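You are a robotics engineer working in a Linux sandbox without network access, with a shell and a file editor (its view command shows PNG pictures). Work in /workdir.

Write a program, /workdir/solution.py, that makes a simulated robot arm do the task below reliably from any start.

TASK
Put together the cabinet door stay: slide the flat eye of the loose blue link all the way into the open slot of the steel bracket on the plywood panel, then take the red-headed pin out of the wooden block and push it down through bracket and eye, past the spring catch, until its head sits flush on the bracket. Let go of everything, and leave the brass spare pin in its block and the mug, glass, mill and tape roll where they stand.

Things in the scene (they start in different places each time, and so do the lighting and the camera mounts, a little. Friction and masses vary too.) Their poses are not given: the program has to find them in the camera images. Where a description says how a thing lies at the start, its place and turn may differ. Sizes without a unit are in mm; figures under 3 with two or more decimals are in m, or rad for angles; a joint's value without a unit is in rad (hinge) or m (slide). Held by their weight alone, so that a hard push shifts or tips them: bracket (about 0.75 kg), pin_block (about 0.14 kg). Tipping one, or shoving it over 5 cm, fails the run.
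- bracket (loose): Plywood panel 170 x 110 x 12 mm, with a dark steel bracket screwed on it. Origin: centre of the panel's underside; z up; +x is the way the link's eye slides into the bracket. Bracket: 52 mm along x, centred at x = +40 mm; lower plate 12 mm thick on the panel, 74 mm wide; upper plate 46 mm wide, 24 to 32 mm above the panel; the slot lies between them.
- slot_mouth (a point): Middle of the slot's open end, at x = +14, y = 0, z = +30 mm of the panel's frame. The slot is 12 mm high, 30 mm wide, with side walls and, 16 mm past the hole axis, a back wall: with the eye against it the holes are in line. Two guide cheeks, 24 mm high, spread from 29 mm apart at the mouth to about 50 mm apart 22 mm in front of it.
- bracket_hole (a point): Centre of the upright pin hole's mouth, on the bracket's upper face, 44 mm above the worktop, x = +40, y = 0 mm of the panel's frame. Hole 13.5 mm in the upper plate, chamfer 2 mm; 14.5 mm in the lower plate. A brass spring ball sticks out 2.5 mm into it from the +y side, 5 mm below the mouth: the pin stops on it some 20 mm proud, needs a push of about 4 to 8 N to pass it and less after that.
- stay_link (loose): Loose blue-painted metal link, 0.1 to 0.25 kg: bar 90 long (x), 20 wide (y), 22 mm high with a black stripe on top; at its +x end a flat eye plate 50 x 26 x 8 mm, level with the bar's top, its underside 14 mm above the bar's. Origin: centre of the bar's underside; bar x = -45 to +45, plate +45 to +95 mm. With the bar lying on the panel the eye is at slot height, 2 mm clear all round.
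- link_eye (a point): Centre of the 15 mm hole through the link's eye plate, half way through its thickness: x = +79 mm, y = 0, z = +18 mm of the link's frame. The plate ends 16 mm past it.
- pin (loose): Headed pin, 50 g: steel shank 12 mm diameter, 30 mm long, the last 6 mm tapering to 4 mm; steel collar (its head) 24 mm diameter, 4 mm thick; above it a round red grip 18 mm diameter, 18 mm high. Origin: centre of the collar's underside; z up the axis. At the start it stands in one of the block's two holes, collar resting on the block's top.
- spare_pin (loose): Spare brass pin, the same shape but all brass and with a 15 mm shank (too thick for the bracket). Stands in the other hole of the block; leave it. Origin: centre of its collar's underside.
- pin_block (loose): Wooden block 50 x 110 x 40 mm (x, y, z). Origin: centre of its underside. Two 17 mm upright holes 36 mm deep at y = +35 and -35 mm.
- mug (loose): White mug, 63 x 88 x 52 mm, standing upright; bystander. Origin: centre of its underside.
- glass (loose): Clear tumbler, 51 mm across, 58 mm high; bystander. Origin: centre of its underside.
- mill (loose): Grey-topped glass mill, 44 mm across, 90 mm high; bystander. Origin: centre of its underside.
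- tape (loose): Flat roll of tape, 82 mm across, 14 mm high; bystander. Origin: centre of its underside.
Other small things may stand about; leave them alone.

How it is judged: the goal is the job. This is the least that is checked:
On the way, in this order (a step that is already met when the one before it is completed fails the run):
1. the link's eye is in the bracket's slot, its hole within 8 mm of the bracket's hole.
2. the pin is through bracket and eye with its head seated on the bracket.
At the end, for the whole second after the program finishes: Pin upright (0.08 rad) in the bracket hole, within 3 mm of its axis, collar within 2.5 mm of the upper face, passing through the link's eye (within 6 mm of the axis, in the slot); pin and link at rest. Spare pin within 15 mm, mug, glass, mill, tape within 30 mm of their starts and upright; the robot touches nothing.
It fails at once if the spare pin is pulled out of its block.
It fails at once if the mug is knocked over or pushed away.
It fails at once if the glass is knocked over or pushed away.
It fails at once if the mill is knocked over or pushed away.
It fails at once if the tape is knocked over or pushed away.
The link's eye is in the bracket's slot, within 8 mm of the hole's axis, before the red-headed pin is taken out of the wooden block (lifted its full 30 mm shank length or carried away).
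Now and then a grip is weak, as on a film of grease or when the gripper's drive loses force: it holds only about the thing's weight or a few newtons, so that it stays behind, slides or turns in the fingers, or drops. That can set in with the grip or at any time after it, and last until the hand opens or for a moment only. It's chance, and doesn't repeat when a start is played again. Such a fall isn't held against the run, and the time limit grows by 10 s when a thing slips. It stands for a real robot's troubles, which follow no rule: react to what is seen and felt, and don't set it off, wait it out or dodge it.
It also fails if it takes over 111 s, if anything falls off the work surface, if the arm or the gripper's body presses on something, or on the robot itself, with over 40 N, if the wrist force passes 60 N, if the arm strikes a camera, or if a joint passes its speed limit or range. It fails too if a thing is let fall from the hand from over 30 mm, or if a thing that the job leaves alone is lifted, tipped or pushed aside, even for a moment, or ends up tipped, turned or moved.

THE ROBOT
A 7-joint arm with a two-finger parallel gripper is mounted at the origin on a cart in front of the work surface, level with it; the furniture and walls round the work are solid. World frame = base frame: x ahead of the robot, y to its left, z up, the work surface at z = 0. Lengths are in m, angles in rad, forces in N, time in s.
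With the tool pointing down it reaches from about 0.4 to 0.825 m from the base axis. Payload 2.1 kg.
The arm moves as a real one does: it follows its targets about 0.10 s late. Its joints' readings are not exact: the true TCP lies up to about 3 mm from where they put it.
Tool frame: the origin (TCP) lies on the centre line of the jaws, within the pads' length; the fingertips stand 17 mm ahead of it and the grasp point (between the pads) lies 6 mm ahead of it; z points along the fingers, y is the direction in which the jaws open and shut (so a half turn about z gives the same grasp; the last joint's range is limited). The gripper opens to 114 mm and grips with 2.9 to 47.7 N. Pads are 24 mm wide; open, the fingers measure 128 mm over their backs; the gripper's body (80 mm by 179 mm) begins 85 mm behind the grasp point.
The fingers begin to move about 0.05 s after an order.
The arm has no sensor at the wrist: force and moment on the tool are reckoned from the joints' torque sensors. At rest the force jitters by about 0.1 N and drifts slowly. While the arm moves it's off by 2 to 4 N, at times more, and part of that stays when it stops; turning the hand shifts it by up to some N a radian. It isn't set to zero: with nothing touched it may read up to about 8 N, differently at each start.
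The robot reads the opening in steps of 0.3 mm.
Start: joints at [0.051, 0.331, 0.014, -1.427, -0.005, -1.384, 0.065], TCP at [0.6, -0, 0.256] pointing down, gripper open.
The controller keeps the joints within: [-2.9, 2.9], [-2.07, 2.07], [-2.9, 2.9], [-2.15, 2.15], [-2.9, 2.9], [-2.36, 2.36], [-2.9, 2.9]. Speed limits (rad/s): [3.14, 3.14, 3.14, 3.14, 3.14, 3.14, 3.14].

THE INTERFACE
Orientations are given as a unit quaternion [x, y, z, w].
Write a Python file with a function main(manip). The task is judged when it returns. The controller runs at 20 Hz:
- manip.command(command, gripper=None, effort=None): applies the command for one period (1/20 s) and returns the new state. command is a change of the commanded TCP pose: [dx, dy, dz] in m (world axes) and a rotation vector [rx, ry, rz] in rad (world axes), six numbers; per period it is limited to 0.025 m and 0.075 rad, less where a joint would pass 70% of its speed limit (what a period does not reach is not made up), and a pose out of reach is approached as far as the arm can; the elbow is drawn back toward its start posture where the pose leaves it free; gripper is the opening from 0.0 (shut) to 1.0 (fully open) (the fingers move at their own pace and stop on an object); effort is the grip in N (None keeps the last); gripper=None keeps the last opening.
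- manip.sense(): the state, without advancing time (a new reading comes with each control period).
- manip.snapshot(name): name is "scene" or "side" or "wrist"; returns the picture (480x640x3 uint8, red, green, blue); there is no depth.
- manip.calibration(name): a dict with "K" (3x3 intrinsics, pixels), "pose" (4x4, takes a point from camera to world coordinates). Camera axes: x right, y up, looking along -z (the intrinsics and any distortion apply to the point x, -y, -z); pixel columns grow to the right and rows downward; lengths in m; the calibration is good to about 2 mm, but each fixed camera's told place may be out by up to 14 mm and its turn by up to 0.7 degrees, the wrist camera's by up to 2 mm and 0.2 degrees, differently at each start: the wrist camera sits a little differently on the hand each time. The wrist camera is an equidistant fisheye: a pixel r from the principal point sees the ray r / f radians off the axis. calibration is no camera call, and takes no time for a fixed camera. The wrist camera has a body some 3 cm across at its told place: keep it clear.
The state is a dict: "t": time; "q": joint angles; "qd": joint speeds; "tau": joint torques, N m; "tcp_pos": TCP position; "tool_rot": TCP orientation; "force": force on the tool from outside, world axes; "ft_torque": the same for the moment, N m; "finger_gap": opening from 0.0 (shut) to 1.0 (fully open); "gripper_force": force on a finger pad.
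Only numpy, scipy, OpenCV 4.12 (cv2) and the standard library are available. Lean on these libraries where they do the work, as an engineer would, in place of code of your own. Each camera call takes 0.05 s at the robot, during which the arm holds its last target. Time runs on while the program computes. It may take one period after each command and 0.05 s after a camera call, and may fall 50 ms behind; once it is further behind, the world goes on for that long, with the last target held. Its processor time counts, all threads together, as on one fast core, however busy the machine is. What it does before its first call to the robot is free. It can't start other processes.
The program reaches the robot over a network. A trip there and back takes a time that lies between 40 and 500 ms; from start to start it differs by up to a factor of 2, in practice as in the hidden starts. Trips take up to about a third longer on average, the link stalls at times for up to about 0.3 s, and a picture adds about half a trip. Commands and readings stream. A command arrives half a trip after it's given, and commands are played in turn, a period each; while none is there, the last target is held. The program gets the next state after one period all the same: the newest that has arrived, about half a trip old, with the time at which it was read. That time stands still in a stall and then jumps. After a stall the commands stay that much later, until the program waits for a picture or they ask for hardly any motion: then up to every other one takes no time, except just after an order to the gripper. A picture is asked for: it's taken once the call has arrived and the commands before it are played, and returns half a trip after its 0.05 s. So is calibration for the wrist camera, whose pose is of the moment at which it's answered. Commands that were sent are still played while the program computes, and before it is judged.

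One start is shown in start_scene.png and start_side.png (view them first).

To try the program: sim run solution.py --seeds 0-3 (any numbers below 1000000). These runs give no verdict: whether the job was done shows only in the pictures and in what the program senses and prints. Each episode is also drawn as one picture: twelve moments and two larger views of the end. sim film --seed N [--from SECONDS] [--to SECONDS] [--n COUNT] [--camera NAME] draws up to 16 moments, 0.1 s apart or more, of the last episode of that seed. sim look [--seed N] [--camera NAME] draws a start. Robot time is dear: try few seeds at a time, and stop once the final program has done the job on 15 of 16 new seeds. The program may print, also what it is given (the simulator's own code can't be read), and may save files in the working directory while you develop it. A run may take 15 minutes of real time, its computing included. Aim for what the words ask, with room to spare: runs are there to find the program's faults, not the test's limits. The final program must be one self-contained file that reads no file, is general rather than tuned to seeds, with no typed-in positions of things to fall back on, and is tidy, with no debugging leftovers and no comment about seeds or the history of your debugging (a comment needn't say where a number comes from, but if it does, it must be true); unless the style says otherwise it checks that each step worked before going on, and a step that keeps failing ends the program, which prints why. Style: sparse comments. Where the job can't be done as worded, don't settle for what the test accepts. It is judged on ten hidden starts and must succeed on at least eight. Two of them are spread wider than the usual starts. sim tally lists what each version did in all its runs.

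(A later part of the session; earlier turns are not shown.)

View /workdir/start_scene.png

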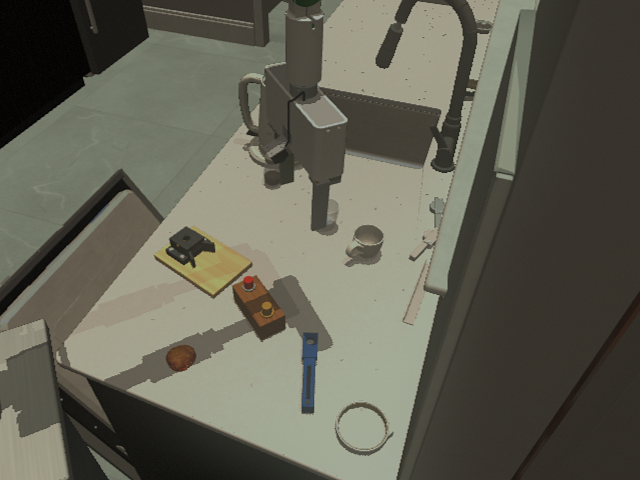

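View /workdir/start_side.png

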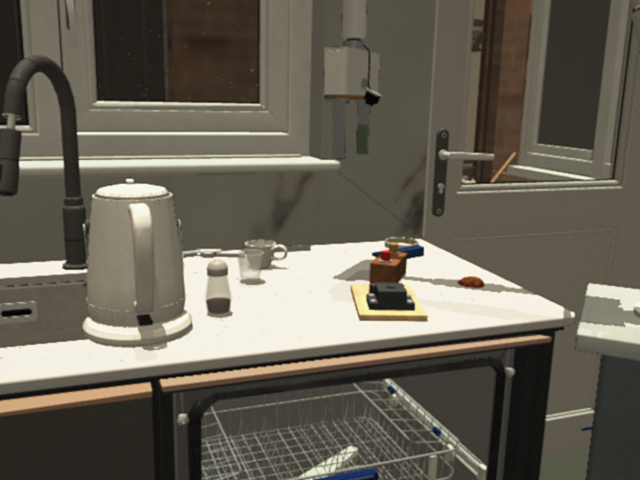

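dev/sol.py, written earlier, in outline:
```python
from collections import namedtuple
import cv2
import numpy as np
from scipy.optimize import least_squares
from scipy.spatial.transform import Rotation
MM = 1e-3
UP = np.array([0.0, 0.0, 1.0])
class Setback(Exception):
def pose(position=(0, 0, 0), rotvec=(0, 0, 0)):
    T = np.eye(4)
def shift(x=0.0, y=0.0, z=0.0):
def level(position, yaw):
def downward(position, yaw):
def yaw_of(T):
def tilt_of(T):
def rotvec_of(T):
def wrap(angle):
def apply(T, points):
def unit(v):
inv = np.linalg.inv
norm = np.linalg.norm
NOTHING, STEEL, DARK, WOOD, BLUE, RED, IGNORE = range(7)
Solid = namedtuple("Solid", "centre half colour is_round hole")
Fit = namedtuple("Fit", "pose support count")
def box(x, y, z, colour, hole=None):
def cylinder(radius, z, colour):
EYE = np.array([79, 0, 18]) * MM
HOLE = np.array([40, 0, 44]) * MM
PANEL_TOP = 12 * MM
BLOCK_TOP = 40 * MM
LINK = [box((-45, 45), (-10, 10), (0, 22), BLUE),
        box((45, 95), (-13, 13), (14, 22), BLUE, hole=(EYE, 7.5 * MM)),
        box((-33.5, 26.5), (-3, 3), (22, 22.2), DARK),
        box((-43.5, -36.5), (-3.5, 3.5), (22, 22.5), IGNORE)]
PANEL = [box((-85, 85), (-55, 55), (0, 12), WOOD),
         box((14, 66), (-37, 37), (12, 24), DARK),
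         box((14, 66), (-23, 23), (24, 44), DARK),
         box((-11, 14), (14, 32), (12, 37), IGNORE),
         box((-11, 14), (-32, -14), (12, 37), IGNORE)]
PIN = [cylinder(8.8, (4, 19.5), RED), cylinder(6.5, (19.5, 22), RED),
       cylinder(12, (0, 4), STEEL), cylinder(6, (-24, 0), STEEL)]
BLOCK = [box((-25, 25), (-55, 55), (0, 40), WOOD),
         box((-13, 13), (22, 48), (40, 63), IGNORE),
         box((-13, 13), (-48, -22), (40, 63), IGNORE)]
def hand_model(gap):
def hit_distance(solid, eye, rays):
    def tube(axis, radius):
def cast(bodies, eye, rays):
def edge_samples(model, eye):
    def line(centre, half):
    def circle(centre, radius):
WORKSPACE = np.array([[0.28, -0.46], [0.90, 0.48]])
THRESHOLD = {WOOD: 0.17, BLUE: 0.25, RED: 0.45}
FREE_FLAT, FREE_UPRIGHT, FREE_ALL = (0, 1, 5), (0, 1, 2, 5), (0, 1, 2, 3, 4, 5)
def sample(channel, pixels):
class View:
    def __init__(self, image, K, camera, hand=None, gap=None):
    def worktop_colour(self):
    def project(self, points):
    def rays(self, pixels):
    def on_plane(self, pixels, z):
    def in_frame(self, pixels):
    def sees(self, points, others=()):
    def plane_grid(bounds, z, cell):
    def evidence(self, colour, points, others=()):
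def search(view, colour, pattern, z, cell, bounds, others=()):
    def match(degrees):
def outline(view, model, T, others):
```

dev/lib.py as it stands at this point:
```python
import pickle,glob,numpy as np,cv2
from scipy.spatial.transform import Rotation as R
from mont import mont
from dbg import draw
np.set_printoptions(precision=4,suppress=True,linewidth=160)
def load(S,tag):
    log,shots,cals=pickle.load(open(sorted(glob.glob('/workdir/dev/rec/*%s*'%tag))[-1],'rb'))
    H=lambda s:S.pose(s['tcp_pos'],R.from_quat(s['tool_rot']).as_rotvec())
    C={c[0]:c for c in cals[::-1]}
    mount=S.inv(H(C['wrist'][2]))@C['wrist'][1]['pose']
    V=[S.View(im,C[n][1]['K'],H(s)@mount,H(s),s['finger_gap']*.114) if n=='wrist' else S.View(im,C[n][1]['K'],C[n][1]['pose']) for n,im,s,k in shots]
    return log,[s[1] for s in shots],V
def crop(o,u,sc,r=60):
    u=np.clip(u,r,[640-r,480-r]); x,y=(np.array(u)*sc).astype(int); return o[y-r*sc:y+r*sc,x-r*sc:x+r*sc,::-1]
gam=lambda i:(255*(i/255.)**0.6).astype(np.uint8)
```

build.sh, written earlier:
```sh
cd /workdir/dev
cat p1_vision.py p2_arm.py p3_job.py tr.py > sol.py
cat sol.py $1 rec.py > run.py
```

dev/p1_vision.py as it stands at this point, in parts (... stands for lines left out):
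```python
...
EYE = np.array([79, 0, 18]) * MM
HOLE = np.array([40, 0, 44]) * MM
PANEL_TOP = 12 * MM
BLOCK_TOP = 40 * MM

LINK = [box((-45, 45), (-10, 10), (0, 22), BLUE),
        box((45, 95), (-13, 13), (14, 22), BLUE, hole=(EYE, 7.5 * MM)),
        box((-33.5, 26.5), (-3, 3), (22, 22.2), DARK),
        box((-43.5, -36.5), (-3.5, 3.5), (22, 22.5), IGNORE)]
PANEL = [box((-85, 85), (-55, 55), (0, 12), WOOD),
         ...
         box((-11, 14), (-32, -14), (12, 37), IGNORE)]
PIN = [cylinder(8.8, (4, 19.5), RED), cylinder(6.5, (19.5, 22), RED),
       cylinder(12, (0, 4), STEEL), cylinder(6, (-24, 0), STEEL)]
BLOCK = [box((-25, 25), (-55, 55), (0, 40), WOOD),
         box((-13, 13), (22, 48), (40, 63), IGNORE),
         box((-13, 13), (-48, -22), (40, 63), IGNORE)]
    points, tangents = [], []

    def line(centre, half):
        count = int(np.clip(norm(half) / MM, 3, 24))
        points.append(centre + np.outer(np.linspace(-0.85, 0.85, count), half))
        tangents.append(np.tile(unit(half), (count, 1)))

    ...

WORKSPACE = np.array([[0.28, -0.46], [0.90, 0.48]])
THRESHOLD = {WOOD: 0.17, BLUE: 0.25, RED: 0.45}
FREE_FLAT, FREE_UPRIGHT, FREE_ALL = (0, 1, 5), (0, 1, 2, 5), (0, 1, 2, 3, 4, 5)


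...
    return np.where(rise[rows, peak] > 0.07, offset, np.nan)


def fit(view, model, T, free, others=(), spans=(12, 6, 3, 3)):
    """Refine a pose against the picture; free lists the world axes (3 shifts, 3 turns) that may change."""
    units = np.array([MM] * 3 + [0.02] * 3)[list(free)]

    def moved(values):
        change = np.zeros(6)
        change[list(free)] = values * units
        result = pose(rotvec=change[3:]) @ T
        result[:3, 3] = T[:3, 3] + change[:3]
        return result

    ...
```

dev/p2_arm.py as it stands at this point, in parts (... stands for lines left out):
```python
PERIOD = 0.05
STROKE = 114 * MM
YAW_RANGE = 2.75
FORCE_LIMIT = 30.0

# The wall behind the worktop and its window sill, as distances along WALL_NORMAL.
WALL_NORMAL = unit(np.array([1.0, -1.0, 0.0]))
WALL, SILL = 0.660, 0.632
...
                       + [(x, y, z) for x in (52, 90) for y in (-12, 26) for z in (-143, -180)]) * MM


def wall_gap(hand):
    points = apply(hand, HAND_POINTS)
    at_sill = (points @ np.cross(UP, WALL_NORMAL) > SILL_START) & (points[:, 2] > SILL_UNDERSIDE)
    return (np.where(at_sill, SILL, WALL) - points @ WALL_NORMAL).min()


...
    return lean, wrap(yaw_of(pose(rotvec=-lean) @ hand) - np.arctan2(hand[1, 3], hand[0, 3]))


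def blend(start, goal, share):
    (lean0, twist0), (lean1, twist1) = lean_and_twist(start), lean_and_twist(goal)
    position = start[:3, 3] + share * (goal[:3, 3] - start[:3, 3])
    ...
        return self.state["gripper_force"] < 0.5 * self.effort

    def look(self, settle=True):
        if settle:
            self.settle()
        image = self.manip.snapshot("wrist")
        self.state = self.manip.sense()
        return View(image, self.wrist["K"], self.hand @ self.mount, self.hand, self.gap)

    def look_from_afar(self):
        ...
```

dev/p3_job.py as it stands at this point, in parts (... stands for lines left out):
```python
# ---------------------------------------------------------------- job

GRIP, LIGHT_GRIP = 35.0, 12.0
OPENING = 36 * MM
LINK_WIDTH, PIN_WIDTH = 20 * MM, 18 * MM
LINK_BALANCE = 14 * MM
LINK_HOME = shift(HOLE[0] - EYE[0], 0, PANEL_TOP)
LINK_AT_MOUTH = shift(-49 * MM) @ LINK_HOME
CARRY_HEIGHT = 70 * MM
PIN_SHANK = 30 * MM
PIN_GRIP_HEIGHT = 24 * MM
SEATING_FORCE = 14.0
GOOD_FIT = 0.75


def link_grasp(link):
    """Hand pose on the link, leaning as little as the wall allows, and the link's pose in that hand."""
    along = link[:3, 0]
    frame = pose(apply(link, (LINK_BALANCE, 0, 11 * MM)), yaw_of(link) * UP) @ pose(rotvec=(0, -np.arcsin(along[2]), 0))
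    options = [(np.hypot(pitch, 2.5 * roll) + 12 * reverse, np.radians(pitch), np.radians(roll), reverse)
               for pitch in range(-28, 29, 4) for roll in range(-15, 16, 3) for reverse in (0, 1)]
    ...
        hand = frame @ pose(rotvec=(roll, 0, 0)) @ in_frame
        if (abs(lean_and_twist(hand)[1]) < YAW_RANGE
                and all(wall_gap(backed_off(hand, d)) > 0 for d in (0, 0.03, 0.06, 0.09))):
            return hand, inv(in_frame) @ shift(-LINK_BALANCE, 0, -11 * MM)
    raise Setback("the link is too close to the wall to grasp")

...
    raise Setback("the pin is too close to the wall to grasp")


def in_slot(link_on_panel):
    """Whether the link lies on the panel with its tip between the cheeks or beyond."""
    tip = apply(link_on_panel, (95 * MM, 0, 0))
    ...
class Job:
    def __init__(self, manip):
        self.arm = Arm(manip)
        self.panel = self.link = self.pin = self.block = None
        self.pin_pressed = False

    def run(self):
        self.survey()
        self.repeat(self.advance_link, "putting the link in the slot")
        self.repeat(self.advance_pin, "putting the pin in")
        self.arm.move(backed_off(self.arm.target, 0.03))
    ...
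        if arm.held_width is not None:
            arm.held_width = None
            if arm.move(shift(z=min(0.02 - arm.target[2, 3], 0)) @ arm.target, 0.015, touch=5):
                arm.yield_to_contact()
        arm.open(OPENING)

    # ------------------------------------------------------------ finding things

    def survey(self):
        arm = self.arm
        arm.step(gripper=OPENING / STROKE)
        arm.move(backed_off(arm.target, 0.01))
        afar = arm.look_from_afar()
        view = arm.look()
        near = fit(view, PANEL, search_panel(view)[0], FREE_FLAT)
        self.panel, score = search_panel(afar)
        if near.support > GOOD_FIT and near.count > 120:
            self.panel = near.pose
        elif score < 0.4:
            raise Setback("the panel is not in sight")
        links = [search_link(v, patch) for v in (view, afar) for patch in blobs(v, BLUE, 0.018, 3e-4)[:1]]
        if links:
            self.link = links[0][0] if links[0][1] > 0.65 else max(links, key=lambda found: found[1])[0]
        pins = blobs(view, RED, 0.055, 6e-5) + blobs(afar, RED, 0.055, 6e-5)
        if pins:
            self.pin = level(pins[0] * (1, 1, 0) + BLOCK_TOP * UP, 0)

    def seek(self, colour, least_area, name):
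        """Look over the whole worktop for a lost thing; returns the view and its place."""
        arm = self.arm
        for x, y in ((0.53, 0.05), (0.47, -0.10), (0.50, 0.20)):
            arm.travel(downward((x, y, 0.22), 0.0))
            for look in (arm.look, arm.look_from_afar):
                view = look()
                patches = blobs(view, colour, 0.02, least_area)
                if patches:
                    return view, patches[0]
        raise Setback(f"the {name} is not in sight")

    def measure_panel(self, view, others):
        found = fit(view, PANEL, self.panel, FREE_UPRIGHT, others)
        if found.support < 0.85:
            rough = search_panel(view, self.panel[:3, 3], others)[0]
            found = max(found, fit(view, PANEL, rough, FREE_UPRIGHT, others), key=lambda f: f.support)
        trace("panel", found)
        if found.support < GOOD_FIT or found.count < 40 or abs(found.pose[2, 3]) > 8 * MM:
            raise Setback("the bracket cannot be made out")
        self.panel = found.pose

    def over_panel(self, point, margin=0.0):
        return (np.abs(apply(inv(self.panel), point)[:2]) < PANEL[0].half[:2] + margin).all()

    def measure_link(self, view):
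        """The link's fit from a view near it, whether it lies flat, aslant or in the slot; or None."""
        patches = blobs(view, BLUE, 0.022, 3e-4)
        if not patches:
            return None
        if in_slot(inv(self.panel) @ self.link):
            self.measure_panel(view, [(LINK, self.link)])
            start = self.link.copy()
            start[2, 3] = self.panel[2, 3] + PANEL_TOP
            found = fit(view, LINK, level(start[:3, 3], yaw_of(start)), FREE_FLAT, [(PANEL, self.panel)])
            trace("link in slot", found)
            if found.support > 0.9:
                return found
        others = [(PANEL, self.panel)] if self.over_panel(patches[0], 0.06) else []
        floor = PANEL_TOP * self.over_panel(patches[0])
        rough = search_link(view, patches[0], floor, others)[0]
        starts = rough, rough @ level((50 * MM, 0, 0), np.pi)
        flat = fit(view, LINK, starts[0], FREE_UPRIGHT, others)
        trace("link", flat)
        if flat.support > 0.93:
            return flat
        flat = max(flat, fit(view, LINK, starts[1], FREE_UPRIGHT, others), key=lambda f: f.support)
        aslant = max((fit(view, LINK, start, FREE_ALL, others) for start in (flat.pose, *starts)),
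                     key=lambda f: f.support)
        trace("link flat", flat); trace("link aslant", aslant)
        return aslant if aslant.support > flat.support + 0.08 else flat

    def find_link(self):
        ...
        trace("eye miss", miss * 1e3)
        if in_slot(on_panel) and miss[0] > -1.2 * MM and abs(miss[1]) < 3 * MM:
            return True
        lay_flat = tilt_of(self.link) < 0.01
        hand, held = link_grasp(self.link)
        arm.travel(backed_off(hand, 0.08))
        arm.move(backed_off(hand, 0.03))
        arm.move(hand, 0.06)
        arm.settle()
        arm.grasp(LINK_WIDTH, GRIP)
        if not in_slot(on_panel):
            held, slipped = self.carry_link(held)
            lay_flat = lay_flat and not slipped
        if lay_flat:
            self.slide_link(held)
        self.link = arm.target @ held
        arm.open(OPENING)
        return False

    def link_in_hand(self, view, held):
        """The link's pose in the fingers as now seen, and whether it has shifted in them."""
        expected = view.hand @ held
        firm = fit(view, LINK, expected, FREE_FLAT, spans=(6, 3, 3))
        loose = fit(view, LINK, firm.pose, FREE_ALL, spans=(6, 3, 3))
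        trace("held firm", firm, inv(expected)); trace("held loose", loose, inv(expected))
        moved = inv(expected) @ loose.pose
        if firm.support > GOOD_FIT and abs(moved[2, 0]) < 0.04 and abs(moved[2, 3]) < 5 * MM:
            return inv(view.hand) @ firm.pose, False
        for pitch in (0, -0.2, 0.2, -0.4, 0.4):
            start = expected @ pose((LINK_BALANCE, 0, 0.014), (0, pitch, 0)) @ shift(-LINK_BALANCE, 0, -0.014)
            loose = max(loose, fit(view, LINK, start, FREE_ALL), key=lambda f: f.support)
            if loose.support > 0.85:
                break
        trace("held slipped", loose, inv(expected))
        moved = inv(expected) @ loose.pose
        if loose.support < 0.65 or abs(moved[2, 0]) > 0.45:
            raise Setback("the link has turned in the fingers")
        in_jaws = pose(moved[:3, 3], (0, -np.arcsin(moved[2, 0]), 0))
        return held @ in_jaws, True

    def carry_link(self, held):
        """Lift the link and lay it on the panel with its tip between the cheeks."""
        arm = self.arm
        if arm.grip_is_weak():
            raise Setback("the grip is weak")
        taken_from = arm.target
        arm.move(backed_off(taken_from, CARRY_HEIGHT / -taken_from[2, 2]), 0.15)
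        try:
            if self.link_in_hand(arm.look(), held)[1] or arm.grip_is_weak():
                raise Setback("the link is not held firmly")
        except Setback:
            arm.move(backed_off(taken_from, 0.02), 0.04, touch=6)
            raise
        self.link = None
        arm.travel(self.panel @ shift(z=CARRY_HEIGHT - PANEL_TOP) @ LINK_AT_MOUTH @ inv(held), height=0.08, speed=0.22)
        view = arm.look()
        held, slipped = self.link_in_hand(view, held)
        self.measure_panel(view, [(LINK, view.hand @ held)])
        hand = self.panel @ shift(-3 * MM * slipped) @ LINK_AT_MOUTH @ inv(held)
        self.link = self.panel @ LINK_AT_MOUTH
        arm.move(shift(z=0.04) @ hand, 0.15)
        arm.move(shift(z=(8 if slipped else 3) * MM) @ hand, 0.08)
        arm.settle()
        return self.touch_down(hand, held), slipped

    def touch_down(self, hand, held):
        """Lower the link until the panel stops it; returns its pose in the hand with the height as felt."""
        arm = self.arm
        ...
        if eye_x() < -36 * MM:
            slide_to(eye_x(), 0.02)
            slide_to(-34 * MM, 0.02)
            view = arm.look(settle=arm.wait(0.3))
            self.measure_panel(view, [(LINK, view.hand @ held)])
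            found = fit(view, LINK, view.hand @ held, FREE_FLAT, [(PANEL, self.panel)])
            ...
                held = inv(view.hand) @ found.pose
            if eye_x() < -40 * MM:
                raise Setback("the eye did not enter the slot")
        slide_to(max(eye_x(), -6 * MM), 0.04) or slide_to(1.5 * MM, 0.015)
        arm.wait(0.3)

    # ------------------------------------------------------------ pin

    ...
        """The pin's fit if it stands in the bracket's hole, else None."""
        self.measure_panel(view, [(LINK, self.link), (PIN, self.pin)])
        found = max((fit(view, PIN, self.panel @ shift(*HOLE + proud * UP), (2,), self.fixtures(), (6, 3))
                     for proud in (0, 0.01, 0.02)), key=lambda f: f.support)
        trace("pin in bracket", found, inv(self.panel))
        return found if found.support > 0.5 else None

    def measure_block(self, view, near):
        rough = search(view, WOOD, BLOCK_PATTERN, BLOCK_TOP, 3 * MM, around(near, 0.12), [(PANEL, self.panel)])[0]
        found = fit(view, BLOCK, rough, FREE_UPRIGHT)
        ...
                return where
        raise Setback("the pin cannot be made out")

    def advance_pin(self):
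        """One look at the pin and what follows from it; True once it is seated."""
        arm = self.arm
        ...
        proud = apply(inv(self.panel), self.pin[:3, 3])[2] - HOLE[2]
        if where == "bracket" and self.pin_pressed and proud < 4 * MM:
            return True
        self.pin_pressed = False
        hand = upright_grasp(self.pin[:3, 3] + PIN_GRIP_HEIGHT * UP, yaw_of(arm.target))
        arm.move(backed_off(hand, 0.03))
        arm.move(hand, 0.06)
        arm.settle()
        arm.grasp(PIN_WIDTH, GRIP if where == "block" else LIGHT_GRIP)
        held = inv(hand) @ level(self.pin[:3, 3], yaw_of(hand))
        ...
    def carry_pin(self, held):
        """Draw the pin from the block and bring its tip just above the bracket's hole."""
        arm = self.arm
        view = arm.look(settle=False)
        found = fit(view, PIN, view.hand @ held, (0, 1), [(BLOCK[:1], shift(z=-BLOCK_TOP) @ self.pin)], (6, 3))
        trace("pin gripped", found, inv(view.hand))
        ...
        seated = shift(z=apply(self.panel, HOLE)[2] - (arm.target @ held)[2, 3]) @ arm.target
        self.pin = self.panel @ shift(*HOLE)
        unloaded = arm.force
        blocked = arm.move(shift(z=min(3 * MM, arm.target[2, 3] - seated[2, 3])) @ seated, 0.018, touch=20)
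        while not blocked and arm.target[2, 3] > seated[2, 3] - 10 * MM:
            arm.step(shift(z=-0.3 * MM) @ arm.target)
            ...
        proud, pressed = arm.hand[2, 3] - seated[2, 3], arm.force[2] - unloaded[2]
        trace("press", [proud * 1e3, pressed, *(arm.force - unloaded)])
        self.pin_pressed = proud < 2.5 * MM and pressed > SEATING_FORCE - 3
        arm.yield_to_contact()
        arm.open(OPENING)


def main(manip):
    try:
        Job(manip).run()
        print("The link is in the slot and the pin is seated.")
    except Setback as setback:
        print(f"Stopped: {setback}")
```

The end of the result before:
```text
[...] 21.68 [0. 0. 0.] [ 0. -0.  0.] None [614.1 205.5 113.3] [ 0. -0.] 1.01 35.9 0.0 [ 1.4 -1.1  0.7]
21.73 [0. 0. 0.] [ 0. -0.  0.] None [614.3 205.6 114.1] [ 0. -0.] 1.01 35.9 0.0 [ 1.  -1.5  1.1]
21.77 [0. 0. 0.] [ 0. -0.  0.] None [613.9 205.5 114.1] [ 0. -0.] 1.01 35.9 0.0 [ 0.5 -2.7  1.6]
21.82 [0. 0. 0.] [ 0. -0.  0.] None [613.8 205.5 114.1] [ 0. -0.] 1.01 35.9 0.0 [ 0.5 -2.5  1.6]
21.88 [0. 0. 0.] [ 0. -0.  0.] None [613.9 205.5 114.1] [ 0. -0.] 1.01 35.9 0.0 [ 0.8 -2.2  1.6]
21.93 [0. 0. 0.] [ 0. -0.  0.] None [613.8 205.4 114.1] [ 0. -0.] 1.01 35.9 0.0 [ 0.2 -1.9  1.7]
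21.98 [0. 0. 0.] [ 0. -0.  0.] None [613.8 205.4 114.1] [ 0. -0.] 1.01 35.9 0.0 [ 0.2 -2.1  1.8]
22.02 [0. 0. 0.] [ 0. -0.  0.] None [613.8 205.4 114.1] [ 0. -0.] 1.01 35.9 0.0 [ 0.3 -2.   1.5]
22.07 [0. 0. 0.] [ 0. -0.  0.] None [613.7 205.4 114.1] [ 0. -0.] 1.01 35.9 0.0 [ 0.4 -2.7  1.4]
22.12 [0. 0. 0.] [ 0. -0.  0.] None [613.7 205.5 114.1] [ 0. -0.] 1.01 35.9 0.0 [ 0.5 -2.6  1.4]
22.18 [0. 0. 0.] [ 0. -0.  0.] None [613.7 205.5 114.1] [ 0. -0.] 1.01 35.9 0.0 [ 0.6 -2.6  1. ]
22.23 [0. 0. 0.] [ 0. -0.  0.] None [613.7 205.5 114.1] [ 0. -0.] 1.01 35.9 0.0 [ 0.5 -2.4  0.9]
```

```bash
cd /workdir/dev; cat > t7.py <<'E'
import sol as S
from lib import *
out=[]
for tag,i,p,y in (('092906_1775',2,(.6124,-.2303,0),3.008),('092851_7839',2,(.5494,-.001,0),-2.987),('092849_7207',2,(.6736,-.0785,0),1.353),('092853_4678',2,(.7005,-.1116,0),1.62),('091436',3,(.619,-.0445,0),-.097)):
    log,I,V=load(S,tag); v=V[i]
    f=S.fit(v,S.LINK,S.level(p,y),S.FREE_FLAT); g=S.fit(v,S.LINK,f.pose,S.FREE_UPRIGHT)
    P,n,c=S.outline(v,S.LINK,f.pose,()); px=v.project(S.apply(f.pose,P)); off=S.find_edges(v,px,n,c,3)
    P=P*1e3
    grp={'tip':P[:,0]>94.9,'tail':P[:,0]<-44.9,'plate':np.abs(P[:,1])>12.9,'bar':(np.abs(np.abs(P[:,1])-10)<.01)&(P[:,0]<45),'hole':np.hypot(P[:,0]-79,P[:,1])<7.6,'stripe':np.abs(np.abs(P[:,1])-3)<.01,'sfront':np.abs(P[:,0]-26.5)<.01,'srear':np.abs(P[:,0]+33.5)<.01}
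    print(tag,'z %.1f'%(g.pose[2,3]*1e3),'%.2f'%f.support,{k:round(float(np.nanmedian(off[m])),2) for k,m in grp.items() if m.any()})
    out.append(crop(draw(S,v,gam(I[i]),[(S.LINK,f.pose,())],3),v.project(S.apply(f.pose,[.025,0,.02])),3,140)[:,230:-230])
cv2.imwrite('a.png',mont(out,5))
E
python3 t7.py
```

View /workdir/dev/a.png

```text
092906_1775 z -5.3 0.93 {'tail': 0.89, 'plate': 0.4, 'bar': 0.48, 'hole': 0.22, 'stripe': -0.27, 'sfront': 1.55, 'srear': -2.24}
092851_7839 z -3.3 0.92 {'tip': 0.71, 'tail': 0.64, 'plate': 0.35, 'bar': 0.36, 'hole': 0.5, 'stripe': -0.25, 'sfront': 1.26, 'srear': -1.69}
092849_7207 z -2.5 0.95 {'tip': 0.41, 'tail': 0.94, 'plate': 0.28, 'bar': 0.22, 'hole': 0.22, 'stripe': -0.38, 'sfront': 1.36, 'srear': -1.41}
092853_4678 z -1.0 0.98 {'tip': 0.24, 'tail': 0.24, 'plate': 0.03, 'bar': 0.08, 'hole': 0.14, 'stripe': -0.02, 'sfront': 0.97, 'srear': -0.54}
091436 z -1.7 0.97 {'tip': 0.2, 'tail': 0.69, 'plate': 0.14, 'bar': 0.3, 'hole': -0.23, 'stripe': -0.23, 'sfront': 1.32, 'srear': -0.4}
```

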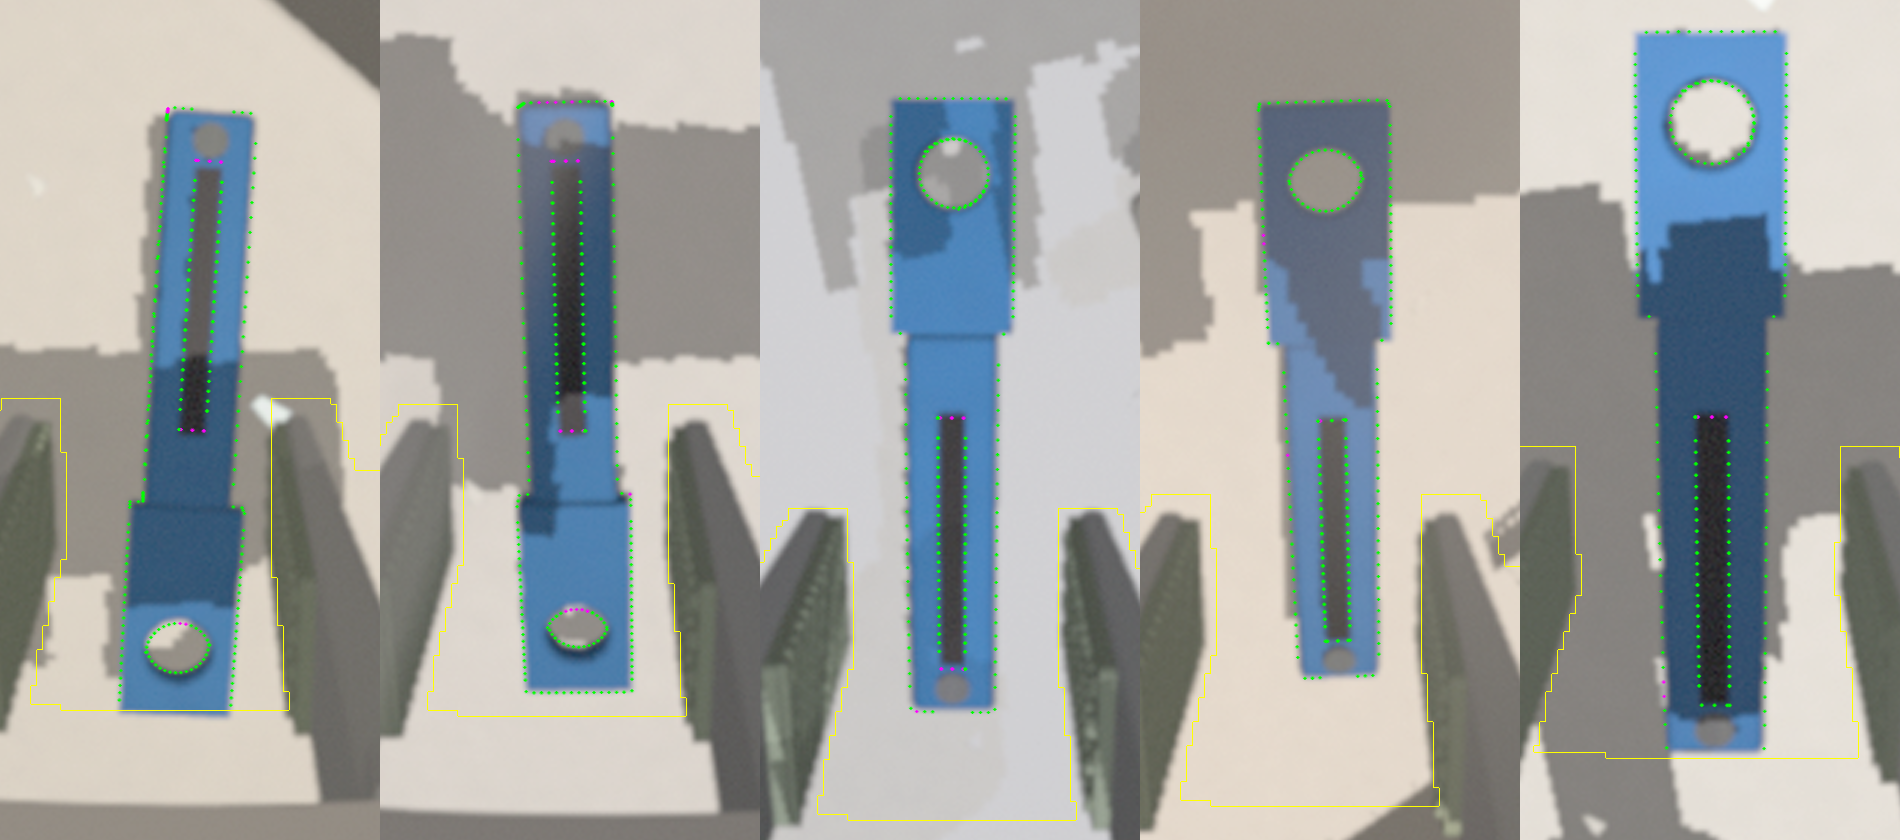

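```bash
cd /workdir/dev; python3 - <<'E'
def sub(s,a,b):
    assert s.count(a)==1,(s.count(a),a); return s.replace(a,b)
s=open('p1_vision.py').read()
s=sub(s,'''LINK = [box((-45, 45), (-10, 10), (0, 22), BLUE),
        box((45, 95), (-13, 13), (14, 22), BLUE, hole=(EYE, 7.5 * MM)),
        box((-33.5, 26.5), (-3, 3), (22, 22.2), DARK),''','''# The link's bevelled edges make it look a little smaller than it is.
LINK = [box((-44.7, 45), (-9.85, 9.85), (0, 22), BLUE),
        box((45, 94.7), (-12.85, 12.85), (14, 22), BLUE, hole=(EYE, 7.6 * MM)),
        box((-33, 27), (-2.9, 2.9), (22, 22.2), DARK),''')
s=sub(s,'''        count = int(np.clip(norm(half) / MM, 3, 24))
        points.append(centre + np.outer(np.linspace(-0.85, 0.85, count), half))''','''        count = int(np.clip(norm(half) / MM, 3, 45))
        points.append(centre + np.outer(np.linspace(-1, 1, count + 2)[1:-1], half))''')
s=sub(s,'''def fit(view, model, T, free, others=(), spans=(12, 6, 3, 3)):
    """Refine a pose against the picture; free lists the world axes (3 shifts, 3 turns) that may change."""
    units = np.array([MM] * 3 + [0.02] * 3)[list(free)]
''','''def fit(view, model, T, free, others=(), spans=(12, 6, 3, 3), axes=None):
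    """Refine a pose against the picture. free picks from three shifts and three turns, along the
    model's own axes unless others are given. Support is the share of the outline that matches."""
    units = np.array([MM] * 3 + [0.02] * 3)[list(free)]
    axes = T[:3, :3] if axes is None else axes
''')
s=sub(s,'''        result = pose(rotvec=change[3:]) @ T
        result[:3, 3] = T[:3, 3] + change[:3]''','''        result = pose(rotvec=axes @ change[3:]) @ T
        result[:3, 3] = T[:3, 3] + axes @ change[:3]''')
s=sub(s,"FREE_FLAT, FREE_UPRIGHT, FREE_ALL = (0, 1, 5), (0, 1, 2, 5), (0, 1, 2, 3, 4, 5)","FREE_FLAT, FREE_UPRIGHT, FREE_PITCH, FREE_ALL = (0, 1, 5), (0, 1, 2, 5), (0, 1, 2, 4, 5), (0, 1, 2, 3, 4, 5)")
s+='''

def lying_pin(head, heading, dip):
    """Pose of a pin whose grip is at head and whose tip points along heading, dip below level."""
    return level(head, heading) @ pose(rotvec=(0, dip - np.pi / 2, 0)) @ shift(z=-13 * MM)


def search_lying_pin(view, pixel, floor, others):
    def start(heading, dip):
        lift = 12 * np.cos(dip) + (13 if dip > 0 else 9) * np.sin(dip)
        return lying_pin(view.on_plane(pixel, floor + lift * MM)[0], heading, dip)

    def refine(T, spans):
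        return fit(view, PIN, T, FREE_FLAT, others, spans, axes=np.eye(3))

    rough = sorted((refine(start(heading, PIN_DIPS[0]), (4,)) for heading in np.radians(range(0, 360, 20))),
                   key=lambda f: -f.support)
    headings = [np.arctan2(-f.pose[1, 2], -f.pose[0, 2]) for f in rough[:2]]
    return max((refine(start(heading, dip), (5, 3, 3)) for heading in headings for dip in PIN_DIPS),
               key=lambda f: f.support)
'''
s=sub(s,"BLOCK_TOP = 40 * MM\n","BLOCK_TOP = 40 * MM\nBLOCK_HOLES = np.array([[0, 35, 40], [0, -35, 40]]) * MM\n# A fallen pin rests on collar and shank, on its collar alone, or on collar and grip.\nPIN_DIPS = np.radians([14, 0, -10])\n")
open('p1_vision.py','w').write(s)

s=open('p2_arm.py').read()
s=sub(s,'''        if settle:
            self.settle()
''','''        if settle:
            self.settle()
        else:
            self.wait(0.25)
''')
s=sub(s,'''def blend(''','''def within_reach(hand):
    """Whether an elbow-up arm can hold this pose well inside its joints' ranges."""
    to_wrist = apply(hand, (0, 0, -WRIST_TO_TCP)) - SHOULDER
    span = norm(to_wrist)
    if not 0.47 < span < 0.88:
        return False
    elbow_axis = unit(np.cross(UP, to_wrist))
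    bend = np.arccos((FOREARM ** 2 + span ** 2 - UPPER_ARM ** 2) / (2 * FOREARM * span))
    forearm = Rotation.from_rotvec(bend * elbow_axis).apply(unit(to_wrist))
    wrist_axis = unit(np.cross(forearm, hand[:3, 2]))
    roll, pitch, twist = np.arccos(np.clip(
        [elbow_axis @ wrist_axis, forearm @ hand[:3, 2], -wrist_axis @ hand[:3, 1]], -1, 1))
    return roll < 2.5 and 0.35 < pitch < 2.2 and twist < 2.7


def blend(''')
s=sub(s,"FORCE_LIMIT = 30.0\n","FORCE_LIMIT = 30.0\nSHOULDER, UPPER_ARM, FOREARM, WRIST_TO_TCP = 0.214 * UP, 0.475, 0.452, 0.323\n")
open('p2_arm.py','w').write(s)

s=open('p3_job.py').read()
s=sub(s,"LINK_BALANCE = 14 * MM\n","# Near the link's balance point, but far enough back for open fingers to clear the cheeks.\nLINK_HOLD = np.array([7, 0, 11]) * MM\n")
s=sub(s,"apply(link, (LINK_BALANCE, 0, 11 * MM))","apply(link, LINK_HOLD)")
s=sub(s,"shift(-LINK_BALANCE, 0, -11 * MM)","shift(*-LINK_HOLD)")
s=sub(s,"OPENING = 36 * MM","OPENING = 34 * MM")
a=s.index("        lay_flat = tilt_of"); b=s.index("    def touch_down")
s=s[:a]+'''        hand, held = link_grasp(self.link)
        # The slide needs a level link and the camera on the eye's side; else the link is laid down first.
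        can_slide = tilt_of(self.link) < 0.01 and held[0, 0] > 0
        arm.travel(backed_off(hand, 0.08))
        self.approach(hand)
        arm.grasp(LINK_WIDTH, GRIP)
        if not in_slot(on_panel):
            held, slipped = self.carry_link(held)
            can_slide = can_slide and not slipped
        if can_slide:
            self.slide_link(held)
        self.release()
        return False

    def link_in_hand(self, view, held):
        """The link's pose in the fingers as now seen, and whether it has shifted in them."""
        expected = view.hand @ held
        firm = fit(view, LINK, expected, FREE_FLAT, spans=(6, 3, 3))
        trace("held firm", firm, inv(expected))
        if firm.support > GOOD_FIT and norm((inv(expected) @ firm.pose)[:3, 3]) < 5 * MM:
            return inv(view.hand) @ firm.pose, False
        loose = firm
        for pitch in (0, 0.2, -0.2, 0.4, -0.4):
            start = expected @ pose(LINK_HOLD, (0, pitch, 0)) @ shift(*-LINK_HOLD)
            loose = max(loose, fit(view, LINK, start, FREE_PITCH), key=lambda f: f.support)
            if loose.support > 0.88:
                break
        trace("held slipped", loose, inv(expected))
        if loose.support < 0.65 or tilt_of(inv(expected) @ loose.pose) > 0.5:
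            raise Setback("the link has turned in the fingers")
        return inv(view.hand) @ loose.pose, True

    def carry_link(self, held):
        """Lift the link and lay it on the panel with its tip between the cheeks."""
        arm = self.arm
        taken_from = arm.target
        arm.move(backed_off(taken_from, CARRY_HEIGHT / -taken_from[2, 2]), 0.15)
        try:
            if self.link_in_hand(arm.look(), held)[1] or arm.grip_is_weak():
                raise Setback("the link is not held firmly")
        except Setback:
            if arm.held_width is not None:
                arm.move(backed_off(taken_from, 0.04), 0.06)
            raise
        self.link = None
        for_view = 0.04 * (held[0, 0] < 0)
        above = self.panel @ shift(for_view, 0, CARRY_HEIGHT - PANEL_TOP) @ LINK_AT_MOUTH @ inv(held)
        arm.travel(above, height=0.08, speed=0.22)
        view = arm.look()
        held, slipped = self.link_in_hand(view, held)
        self.measure_panel(view, [(LINK, view.hand @ held)])
        self.link = self.panel @ shift(-2 * MM * slipped) @ LINK_AT_MOUTH
        hand = self.link @ inv(held)
        arm.move(shift(z=0.045) @ hand, 0.15)
        arm.move(shift(z=(8 if slipped else 3) * MM) @ hand, 0.08)
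        arm.settle()
        return self.touch_down(hand, held), slipped

'''+s[b:]
s=sub(s,"arm.look(settle=arm.wait(0.3))","arm.look(settle=False)")
s=sub(s,'''slide_to(1.5 * MM, 0.015)
        arm.wait(0.3)''','''slide_to(1.5 * MM, 0.015)
        arm.wait(0.4)
        self.link = self.panel @ LINK_HOME''')
s=sub(s,'''    # ------------------------------------------------------------ finding things
''','''    def approach(self, hand):
        self.arm.move(backed_off(hand, 0.03))
        self.arm.move(hand, 0.06)
        self.arm.settle()

    def release(self):
        self.arm.open(OPENING)
        self.arm.wait(0.15)
        self.arm.move(backed_off(self.arm.target, 0.02), 0.05)

    # ------------------------------------------------------------ finding things
''')
s=sub(s,'''        arm.move(backed_off(hand, 0.03))
        arm.move(hand, 0.06)
        arm.settle()
        arm.grasp(PIN_WIDTH''','''        self.approach(hand)
        arm.grasp(PIN_WIDTH''')
s=sub(s,'''                     for proud in (0, 0.01, 0.02)), key=lambda f: f.support)
''','''                     for proud in (0, 0.01, 0.02)), key=lambda f: f.support)
        found = fit(view, PIN, found.pose, (0, 1), self.fixtures(), (6, 3))
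''')
s=sub(s,"        return found if found.support > 0.5 else None\n\n    def measure_block","""        off_axis = norm(apply(inv(self.panel), found.pose[:3, 3])[:2] - HOLE[:2])
        return found if found.support > 0.55 and off_axis < 5 * MM else None

    def measure_block""")
a=s.index("    def measure_block"); b=s.index("    def advance_pin")
s=s[:a]+'''    def measure_block(self, view, near, others=()):
        rough = search(view, WOOD, BLOCK_PATTERN, BLOCK_TOP, 3 * MM, around(near, 0.12),
                       [(PANEL, self.panel), *others])[0]
        found = fit(view, BLOCK, rough, FREE_UPRIGHT, others)
        trace("block", found)
        if found.support > GOOD_FIT and found.count > 30 and abs(found.pose[2, 3]) < 6 * MM:
            self.block = found.pose

    def pin_in_block(self, view, top):
        """The pin's fit if it stands in one of the block's holes, else None."""
        if self.block is None or norm((top - self.block[:3, 3])[:2]) < 0.08:
            self.measure_block(view, top)
        if self.block is None:
            return None
        start = level((*top[:2], self.block[2, 3] + BLOCK_TOP), 0)
        found = fit(view, PIN, start, (0, 1), [(BLOCK[:1], self.block)])
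        trace("pin in block", found, inv(self.block))
        misses = norm(apply(self.block, BLOCK_HOLES) - found.pose[:3, 3], axis=1)
        if found.support < 0.55 or misses.min() > 6 * MM:
            return None
        self.pin_hole = BLOCK_HOLES[misses.argmin()]
        return found

    def pin_on_its_side(self, view, top):
        """The pin's fit if it lies on the worktop or on one of the parts, else None."""
        others = self.fixtures() + [(BLOCK[:1], self.block)] * (self.block is not None)
        pixel = view.project(top)
        rays = view.rays(pixel + np.array([(0, 0), (20, 0), (-20, 0), (0, 20), (0, -20)]))
        heights = view.eye[2] + rays[:, 2] * np.minimum(cast(others, view.eye, rays)[0], view.eye[2] / -rays[:, 2])
        floors = [floor for floor in (0, PANEL_TOP, BLOCK_TOP, HOLE[2]) if np.abs(heights - floor).min() < 3 * MM]
        fits = [(search_lying_pin(view, pixel, floor, others), floor) for floor in floors or [PANEL_TOP]]
        found, self.pin_floor = max(fits, key=lambda pair: pair[0].support)
        trace("pin lying", found); trace("dip", [np.degrees(np.arcsin(found.pose[2, 2])), self.pin_floor])
        return found if found.support > 0.5 else None

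    def find_pin(self):
        """Leaves the hand above the pin and self.pin freshly measured; returns where it is."""
        arm = self.arm
        for attempt in range(5):
            if self.pin is None:
                self.pin = level(self.seek(RED, 6e-5, "pin")[1], 0)
            place = self.pin[:3, 3]
            hover = upright_grasp((*place[:2], max(0.11, place[2] + 0.07)), yaw_of(self.panel))
            arm.travel(hover @ shift(-0.015 * min(attempt, 2)))
            view = arm.look()
            tops = blobs(view, RED, max(place[2], 0) + 0.015, 6e-5)
            if not tops:
                self.pin = None
                continue
            if norm((tops[0] - place)[:2]) > 0.04:
                self.pin = level(tops[0] - 0.015 * UP, 0)
                continue
            top = view.on_plane(view.project(tops[0]), 0.055)[0]
            near_hole = norm(apply(inv(self.panel), top)[:2] - HOLE[:2]) < 0.02
            for where, measure in (("bracket", lambda: near_hole and self.pin_in_bracket(view)),
                                   ("block", lambda: self.pin_in_block(view, top)),
                                   ("fallen", lambda: self.pin_on_its_side(view, top))):
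                found = measure()
                if found:
                    self.pin = found.pose
                    return where
        raise Setback("the pin cannot be made out")

'''+s[b:]
s=sub(s,'''        self.pin_pressed = False
        hand = upright''','''        self.pin_pressed = False
        if where == "fallen":
            self.stand_pin_up()
            return False
        hand = upright''')
s=sub(s,"self.panel = self.link = self.pin = self.block = None","self.panel = self.link = self.pin = self.block = None\n        self.pin_hole, self.pin_floor = None, 0.0")
s=sub(s,"0.018, touch=20)","0.015, touch=14)")
s=sub(s,'''        arm.yield_to_contact()
        arm.open(OPENING)


def main''','''        arm.yield_to_contact()
        self.release()

    # ------------------------------------------------------------ a fallen pin

    def has_room(self, hand):
        """Whether the arm can take this pose with the open hand clear of the wall and the parts."""
        wrist = apply(hand, (0, 0, -WRIST_TO_TCP))
        if not within_reach(hand) or wall_gap(hand) < 0 or wrist[2] < 0.10 or wrist @ WALL_NORMAL > SILL - 0.08:
            return False
        points = apply(hand, np.vstack([HAND_POINTS, FINGER_POINTS]))
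        for model, T in self.fixtures() + [(BLOCK[:1], self.block), (SPARE_PIN, self.block @ shift(*self.pin_hole * (-1, -1, 1)))]:
            local = apply(inv(T), points)
            if any((np.abs(local - solid.centre) < solid.half + 1 * MM).all(1).any() for solid in model):
                return False
        return True

    def plan_pin_lift(self):
        """A leaning grasp on the fallen pin, and a hand pose that holds it upright in the block's hole."""
        hole = apply(self.block, self.pin_hole)
        plans = []
        for lean in (30, 22, 15, 8, 0):
            for camera_low in (True, False):
                hand = lying_grasp(self.pin, self.pin_floor, np.radians(lean), camera_low)
                if hand is None or not all(self.has_room(backed_off(hand, d)) for d in (0, 0.015, 0.03, 0.08)):
                    continue
                for yaw in np.radians(range(0, 360, 15)):
                    goal = level(hole + 6 * MM * UP, yaw) @ inv(self.pin) @ hand
                    # The bystanders stand at the back, so the hand should lie out toward the front.
                    cost = -lean / 15 - 2 * goal[0, 2] + 1.5 * (not camera_low) + 0.3 * norm(rotvec_of(goal @ inv(hand)))
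                    plans.append((cost, hand, goal))
        for _, hand, goal in sorted(plans, key=lambda plan: plan[0]):
            start, end = shift(z=TURNING_HEIGHT - hand[2, 3]) @ hand, shift(z=TURNING_HEIGHT - goal[2, 3]) @ goal
            if self.has_room(goal) and all(self.has_room(blend(start, end, s)) for s in np.linspace(0, 1, 12)):
                return hand, goal
        raise Setback("the fallen pin cannot be reached")

    def stand_pin_up(self):
        """Pick up the fallen pin with a leaning hand and stand it in the block again."""
        arm = self.arm
        if self.pin_hole is None:
            raise Setback("the pin is not in its block")
        hand, goal = self.plan_pin_lift()
        trace("plan", [*lean_and_twist(hand)[0], lean_and_twist(hand)[1], *lean_and_twist(goal)[0], lean_and_twist(goal)[1]])
        held = inv(hand) @ self.pin
        upright = goal @ held
        arm.travel(backed_off(hand, 0.08))
        self.approach(hand)
        arm.grasp(PIN_WIDTH, GRIP)
        arm.move(backed_off(hand, 0.03), 0.08)
        self.pin = None
        arm.move(shift(z=TURNING_HEIGHT - hand[2, 3]) @ hand)
        arm.move(shift(z=TURNING_HEIGHT - goal[2, 3]) @ goal, 0.22)
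        arm.move(shift(z=PIN_SHANK + 6 * MM) @ goal, 0.15)
        view = arm.look()
        found = fit(view, PIN, view.hand @ held, (0, 1, 2, 4), spans=(8, 4, 3))
        trace("pin leaning", found, inv(view.hand @ held))
        if found.support > 0.6:
            held = inv(view.hand) @ found.pose
        found = fit(view, BLOCK, self.block, FREE_FLAT, [(PIN, view.hand @ held)])
        trace("block", found, inv(self.block))
        if found.support > GOOD_FIT:
            self.block = found.pose
        self.pin = level(apply(self.block, self.pin_hole), yaw_of(upright))
        arm.move(shift(z=PIN_SHANK + 3 * MM) @ self.pin @ inv(held), 0.05)
        arm.settle()
        if arm.move(shift(z=5 * MM) @ self.pin @ inv(held), 0.015, touch=8):
            arm.yield_to_contact()
        arm.open(OPENING)
        arm.move(shift(z=0.02) @ backed_off(arm.target, 0.02), 0.05)
        arm.move(shift(z=TURNING_HEIGHT - arm.target[2, 3]) @ arm.target)
        arm.move(upright_grasp((*self.pin[:2, 3], TURNING_HEIGHT), yaw_of(self.panel)))


def main''')
s=sub(s,'''def in_slot(''','''def lying_grasp(pin, floor, lean, camera_low):
    """Hand pose on a lying pin's grip, leaning back over its head; None if the pads would get too little."""
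    heading = np.arctan2(-pin[1, 2], -pin[0, 2])
    hand = level(pin[:3, 3], heading) @ pose(rotvec=(0, -lean, 0)) @ downward((0, 0, 0), np.pi * camera_low)
    pad = np.array([(x, 0, z) for x in (-12, 12) for z in np.arange(-10, 18)]) * MM
    for _ in range(4):
        hand = shift(z=floor + 3 * MM - apply(hand, pad)[:, 2].min()) @ hand
        in_pin = apply(inv(pin) @ hand, pad)
        nearest = in_pin[np.abs(in_pin[:, 0]) < 9 * MM, 2].min()
        hand = shift(*pin[:3, 2] * (6.5 * MM - nearest)) @ hand
    grip = apply(inv(hand) @ pin, np.outer(np.arange(4, 20) * MM, UP))
    covered = ((np.abs(grip[:, 0]) < 12 * MM) & (grip[:, 2] < 15.5 * MM)).sum()
    return hand if covered >= 7 else None


def in_slot(''')
s=sub(s,"GOOD_FIT = 0.75\n","TURNING_HEIGHT = 0.15\nGOOD_FIT = 0.75\n")
open('p3_job.py','w').write(s)
s=open('p1_vision.py').read()
s=sub(s,"BLOCK = [box(","SPARE_PIN = [cylinder(12, (0, 22), IGNORE)]\nBLOCK = [box(")
open('p1_vision.py','w').write(s)
s=open('p2_arm.py').read()
s=sub(s,"\n\n\ndef wall_gap","\nFINGER_POINTS = np.array([(x, y, z) for x in (-12, 0, 12) for y in (-24, -10, 10, 24) for z in range(17, -80, -8)]) * MM\n\n\ndef wall_gap")
open('p2_arm.py','w').write(s)
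E
cat > hook_pin.py <<'E'

# ---- development: open the fingers for a moment while the pin is carried
_travel=Arm.travel; _step=Arm.step; _h={'n':None,'done':0}
def travel(self,goal,height=0.10,speed=0.35):
    if speed==0.25 and _h['done']<1: _h['done']+=1; _h['n']=12+int(np.random.default_rng().integers(0,14))
    return _travel(self,goal,height,speed)
def step(self,target=None,**g):
    if _h['n'] is not None:
        _h['n']-=1
        if _h['n']==0: g=dict(gripper=0.021/STROKE); print('   FORCED DROP')
        if _h['n']==-3: g=dict(gripper=0.0); _h['n']=None
    return _step(self,target,**g)
Arm.travel=travel; Arm.step=step
E
sh build.sh hook_pin.py; cat > t8.py <<'E'
import sol as S,time
from lib import *
log,I,V=load(S,'092849_7207')
print([ (S.within_reach(S.pose(l[3]['tcp_pos'],R.from_quat(l[3]['tool_rot']).as_rotvec()))) for l in log[::100]])
j=S.Job.__new__(S.Job); j.panel=S.level((.6,.2,0),1.5); j.link=j.panel@S.LINK_HOME; j.pin_floor=0
for bp in ((.52,-.11),(.46,0.0),(.6,-.15)):
  j.block=S.level((*bp,0),0.2); j.pin_hole=S.BLOCK_HOLES[0]
  for pos in ((.54,.06),(.47,.12),(.66,0.0)):
    for dip in S.PIN_DIPS:
        r=''; t0=time.process_time()
        for h in range(0,360,20):
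            j.pin=S.lying_pin((*pos,(12*np.cos(dip)+(13 if dip>0 else 9)*np.sin(dip))*1e-3),np.radians(h),dip)
            try: a,b=j.plan_pin_lift(); r+=' %2.0f/%2.0f'%tuple(np.degrees(np.linalg.norm(S.lean_and_twist(x)[0])) for x in (a,b))
            except S.Setback: r+='   -  '
        print(bp,pos,int(np.degrees(dip)),r,'%.2f'%((time.process_time()-t0)/18))
E
python3 t8.py
```

```text
[np.True_, np.True_, np.True_, np.True_, np.True_, np.True_, np.True_, np.True_]
(0.52, -0.11) (0.54, 0.06) 14   8/68  8/68 15/61 30/46 30/46 30/46 30/46 22/54 30/46 30/46 30/46 30/46 30/46 30/46 30/46 30/46 22/54 15/61 0.03
(0.52, -0.11) (0.54, 0.06) 0   8/82  8/82 15/75 22/68 22/68 22/68 22/68 22/68 22/68 22/68 22/68 22/68 22/68 22/68 22/68 22/68 22/68 15/75 0.02
(0.52, -0.11) (0.54, 0.06) -10    -     -     -     -     -     -     -     -     -     -     -     -     -     -     -     -     -     -   0.02
(0.52, -0.11) (0.47, 0.12) 14   0/76  0/76  0/76  0/76 15/61 30/46 30/46 30/46 30/46 30/46 30/46 30/46 30/46 30/46 30/46 30/46  8/68  0/76 0.02
(0.52, -0.11) (0.47, 0.12) 0    -     -     -     -   15/75 22/68 22/68 22/68 22/68 22/68 22/68 22/68 22/68 22/68 22/68 22/68  8/82   -   0.02
(0.52, -0.11) (0.47, 0.12) -10    -     -     -     -     -     -     -     -     -     -     -     -     -     -     -     -     -     -   0.02
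(0.52, -0.11) (0.66, 0.0) 14  22/54 22/54 30/46 30/46 15/61  8/68  8/68  8/68  8/68 15/61 22/54 30/46 30/46 30/46 30/46 30/46 30/46 22/54 0.03
(0.52, -0.11) (0.66, 0.0) 0  22/68 22/68 22/68 22/68 15/75  8/82  8/82  8/82  8/82 15/75 22/68 22/68 22/68 22/68 22/68 22/68 22/68 22/68 0.03
(0.52, -0.11) (0.66, 0.0) -10    -     -     -     -     -     -     -     -     -     -     -     -     -     -     -     -     -     -   0.02
(0.46, 0.0) (0.54, 0.06) 14   8/68  8/68 15/61 30/46 30/46 30/46 30/46 22/54 30/46 30/46 30/46 30/46 30/46 30/46 30/46 30/46 22/54 15/61 0.03
(0.46, 0.0) (0.54, 0.06) 0   8/82  8/82 15/75 22/68 22/68 22/68 22/68 22/68 22/68 22/68 22/68 22/68 22/68 22/68 22/68 22/68 22/68 15/75 0.03
(0.46, 0.0) (0.54, 0.06) -10    -     -     -     -     -     -     -     -     -     -     -     -     -     -     -     -     -     -   0.03
(0.46, 0.0) (0.47, 0.12) 14   0/76  0/76  0/76  0/76 15/61 30/46 30/46 30/46 30/46 30/46 30/46 30/46 30/46 30/46 30/46 30/46  8/68  0/76 0.02
(0.46, 0.0) (0.47, 0.12) 0    -     -     -     -   15/75 22/68 22/68 22/68 22/68 22/68 22/68 22/68 22/68 22/68 22/68 22/68  8/82   -   0.02
(0.46, 0.0) (0.47, 0.12) -10    -     -     -     -     -     -     -     -     -     -     -     -     -     -     -     -     -     -   0.02
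(0.46, 0.0) (0.66, 0.0) 14  22/54 22/54 30/46 30/46 15/61  8/68  8/68  8/68  8/68 15/61 22/54 30/46 30/46 30/46 30/46 30/46 30/46 22/54 0.03
(0.46, 0.0) (0.66, 0.0) 0  22/68 22/68 22/68 22/68 15/75  8/82  8/82  8/82   -     -   22/68 22/68 22/68 22/68 22/68 22/68 22/68 22/68 0.03
(0.46, 0.0) (0.66, 0.0) -10    -     -     -     -     -     -     -     -     -     -     -     -     -     -     -     -     -     -   0.02
(0.6, -0.15) (0.54, 0.06) 14   8/68  8/68 15/61 30/46 30/46 30/46 30/46 22/54 30/46 30/46 30/46 30/46 30/46 30/46 30/46 30/46 22/54 15/61 0.03
(0.6, -0.15) (0.54, 0.06) 0   8/82  8/82 15/75 22/68 22/68 22/68 22/68 22/68 22/68 22/68 22/68 22/68 22/68 22/68 22/68 22/68 22/68 15/75 0.03
(0.6, -0.15) (0.54, 0.06) -10    -     -     -     -     -     -     -     -     -     -     -     -     -     -     -     -     -     -   0.02
(0.6, -0.15) (0.47, 0.12) 14   0/76  0/76  0/76  0/76 15/61 30/46 30/46 30/46 30/46 30/46 30/46 30/46 30/46 30/46 30/46 30/46  8/68  0/76 0.03
(0.6, -0.15) (0.47, 0.12) 0    -     -     -     -   15/75 22/68 22/68 22/68 22/68 22/68 22/68 22/68 22/68 22/68 22/68 22/68  8/82   -   0.02
(0.6, -0.15) (0.47, 0.12) -10    -     -     -     -     -     -     -     -     -     -     -     -     -     -     -     -     -     -   0.02
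(0.6, -0.15) (0.66, 0.0) 14  22/54 22/54 30/46 30/46 15/61  8/68  8/68  8/68  8/68 15/61 22/54 30/46 30/46 30/46 30/46 30/46 30/46 22/54 0.03
(0.6, -0.15) (0.66, 0.0) 0  22/68 22/68 22/68 22/68 15/75  8/82  8/82  8/82  8/82 15/75 22/68 22/68 22/68 22/68 22/68 22/68 22/68 22/68 0.03
(0.6, -0.15) (0.66, 0.0) -10    -     -     -     -     -     -     -     -     -     -     -     -     -     -     -     -     -     -   0.02
```

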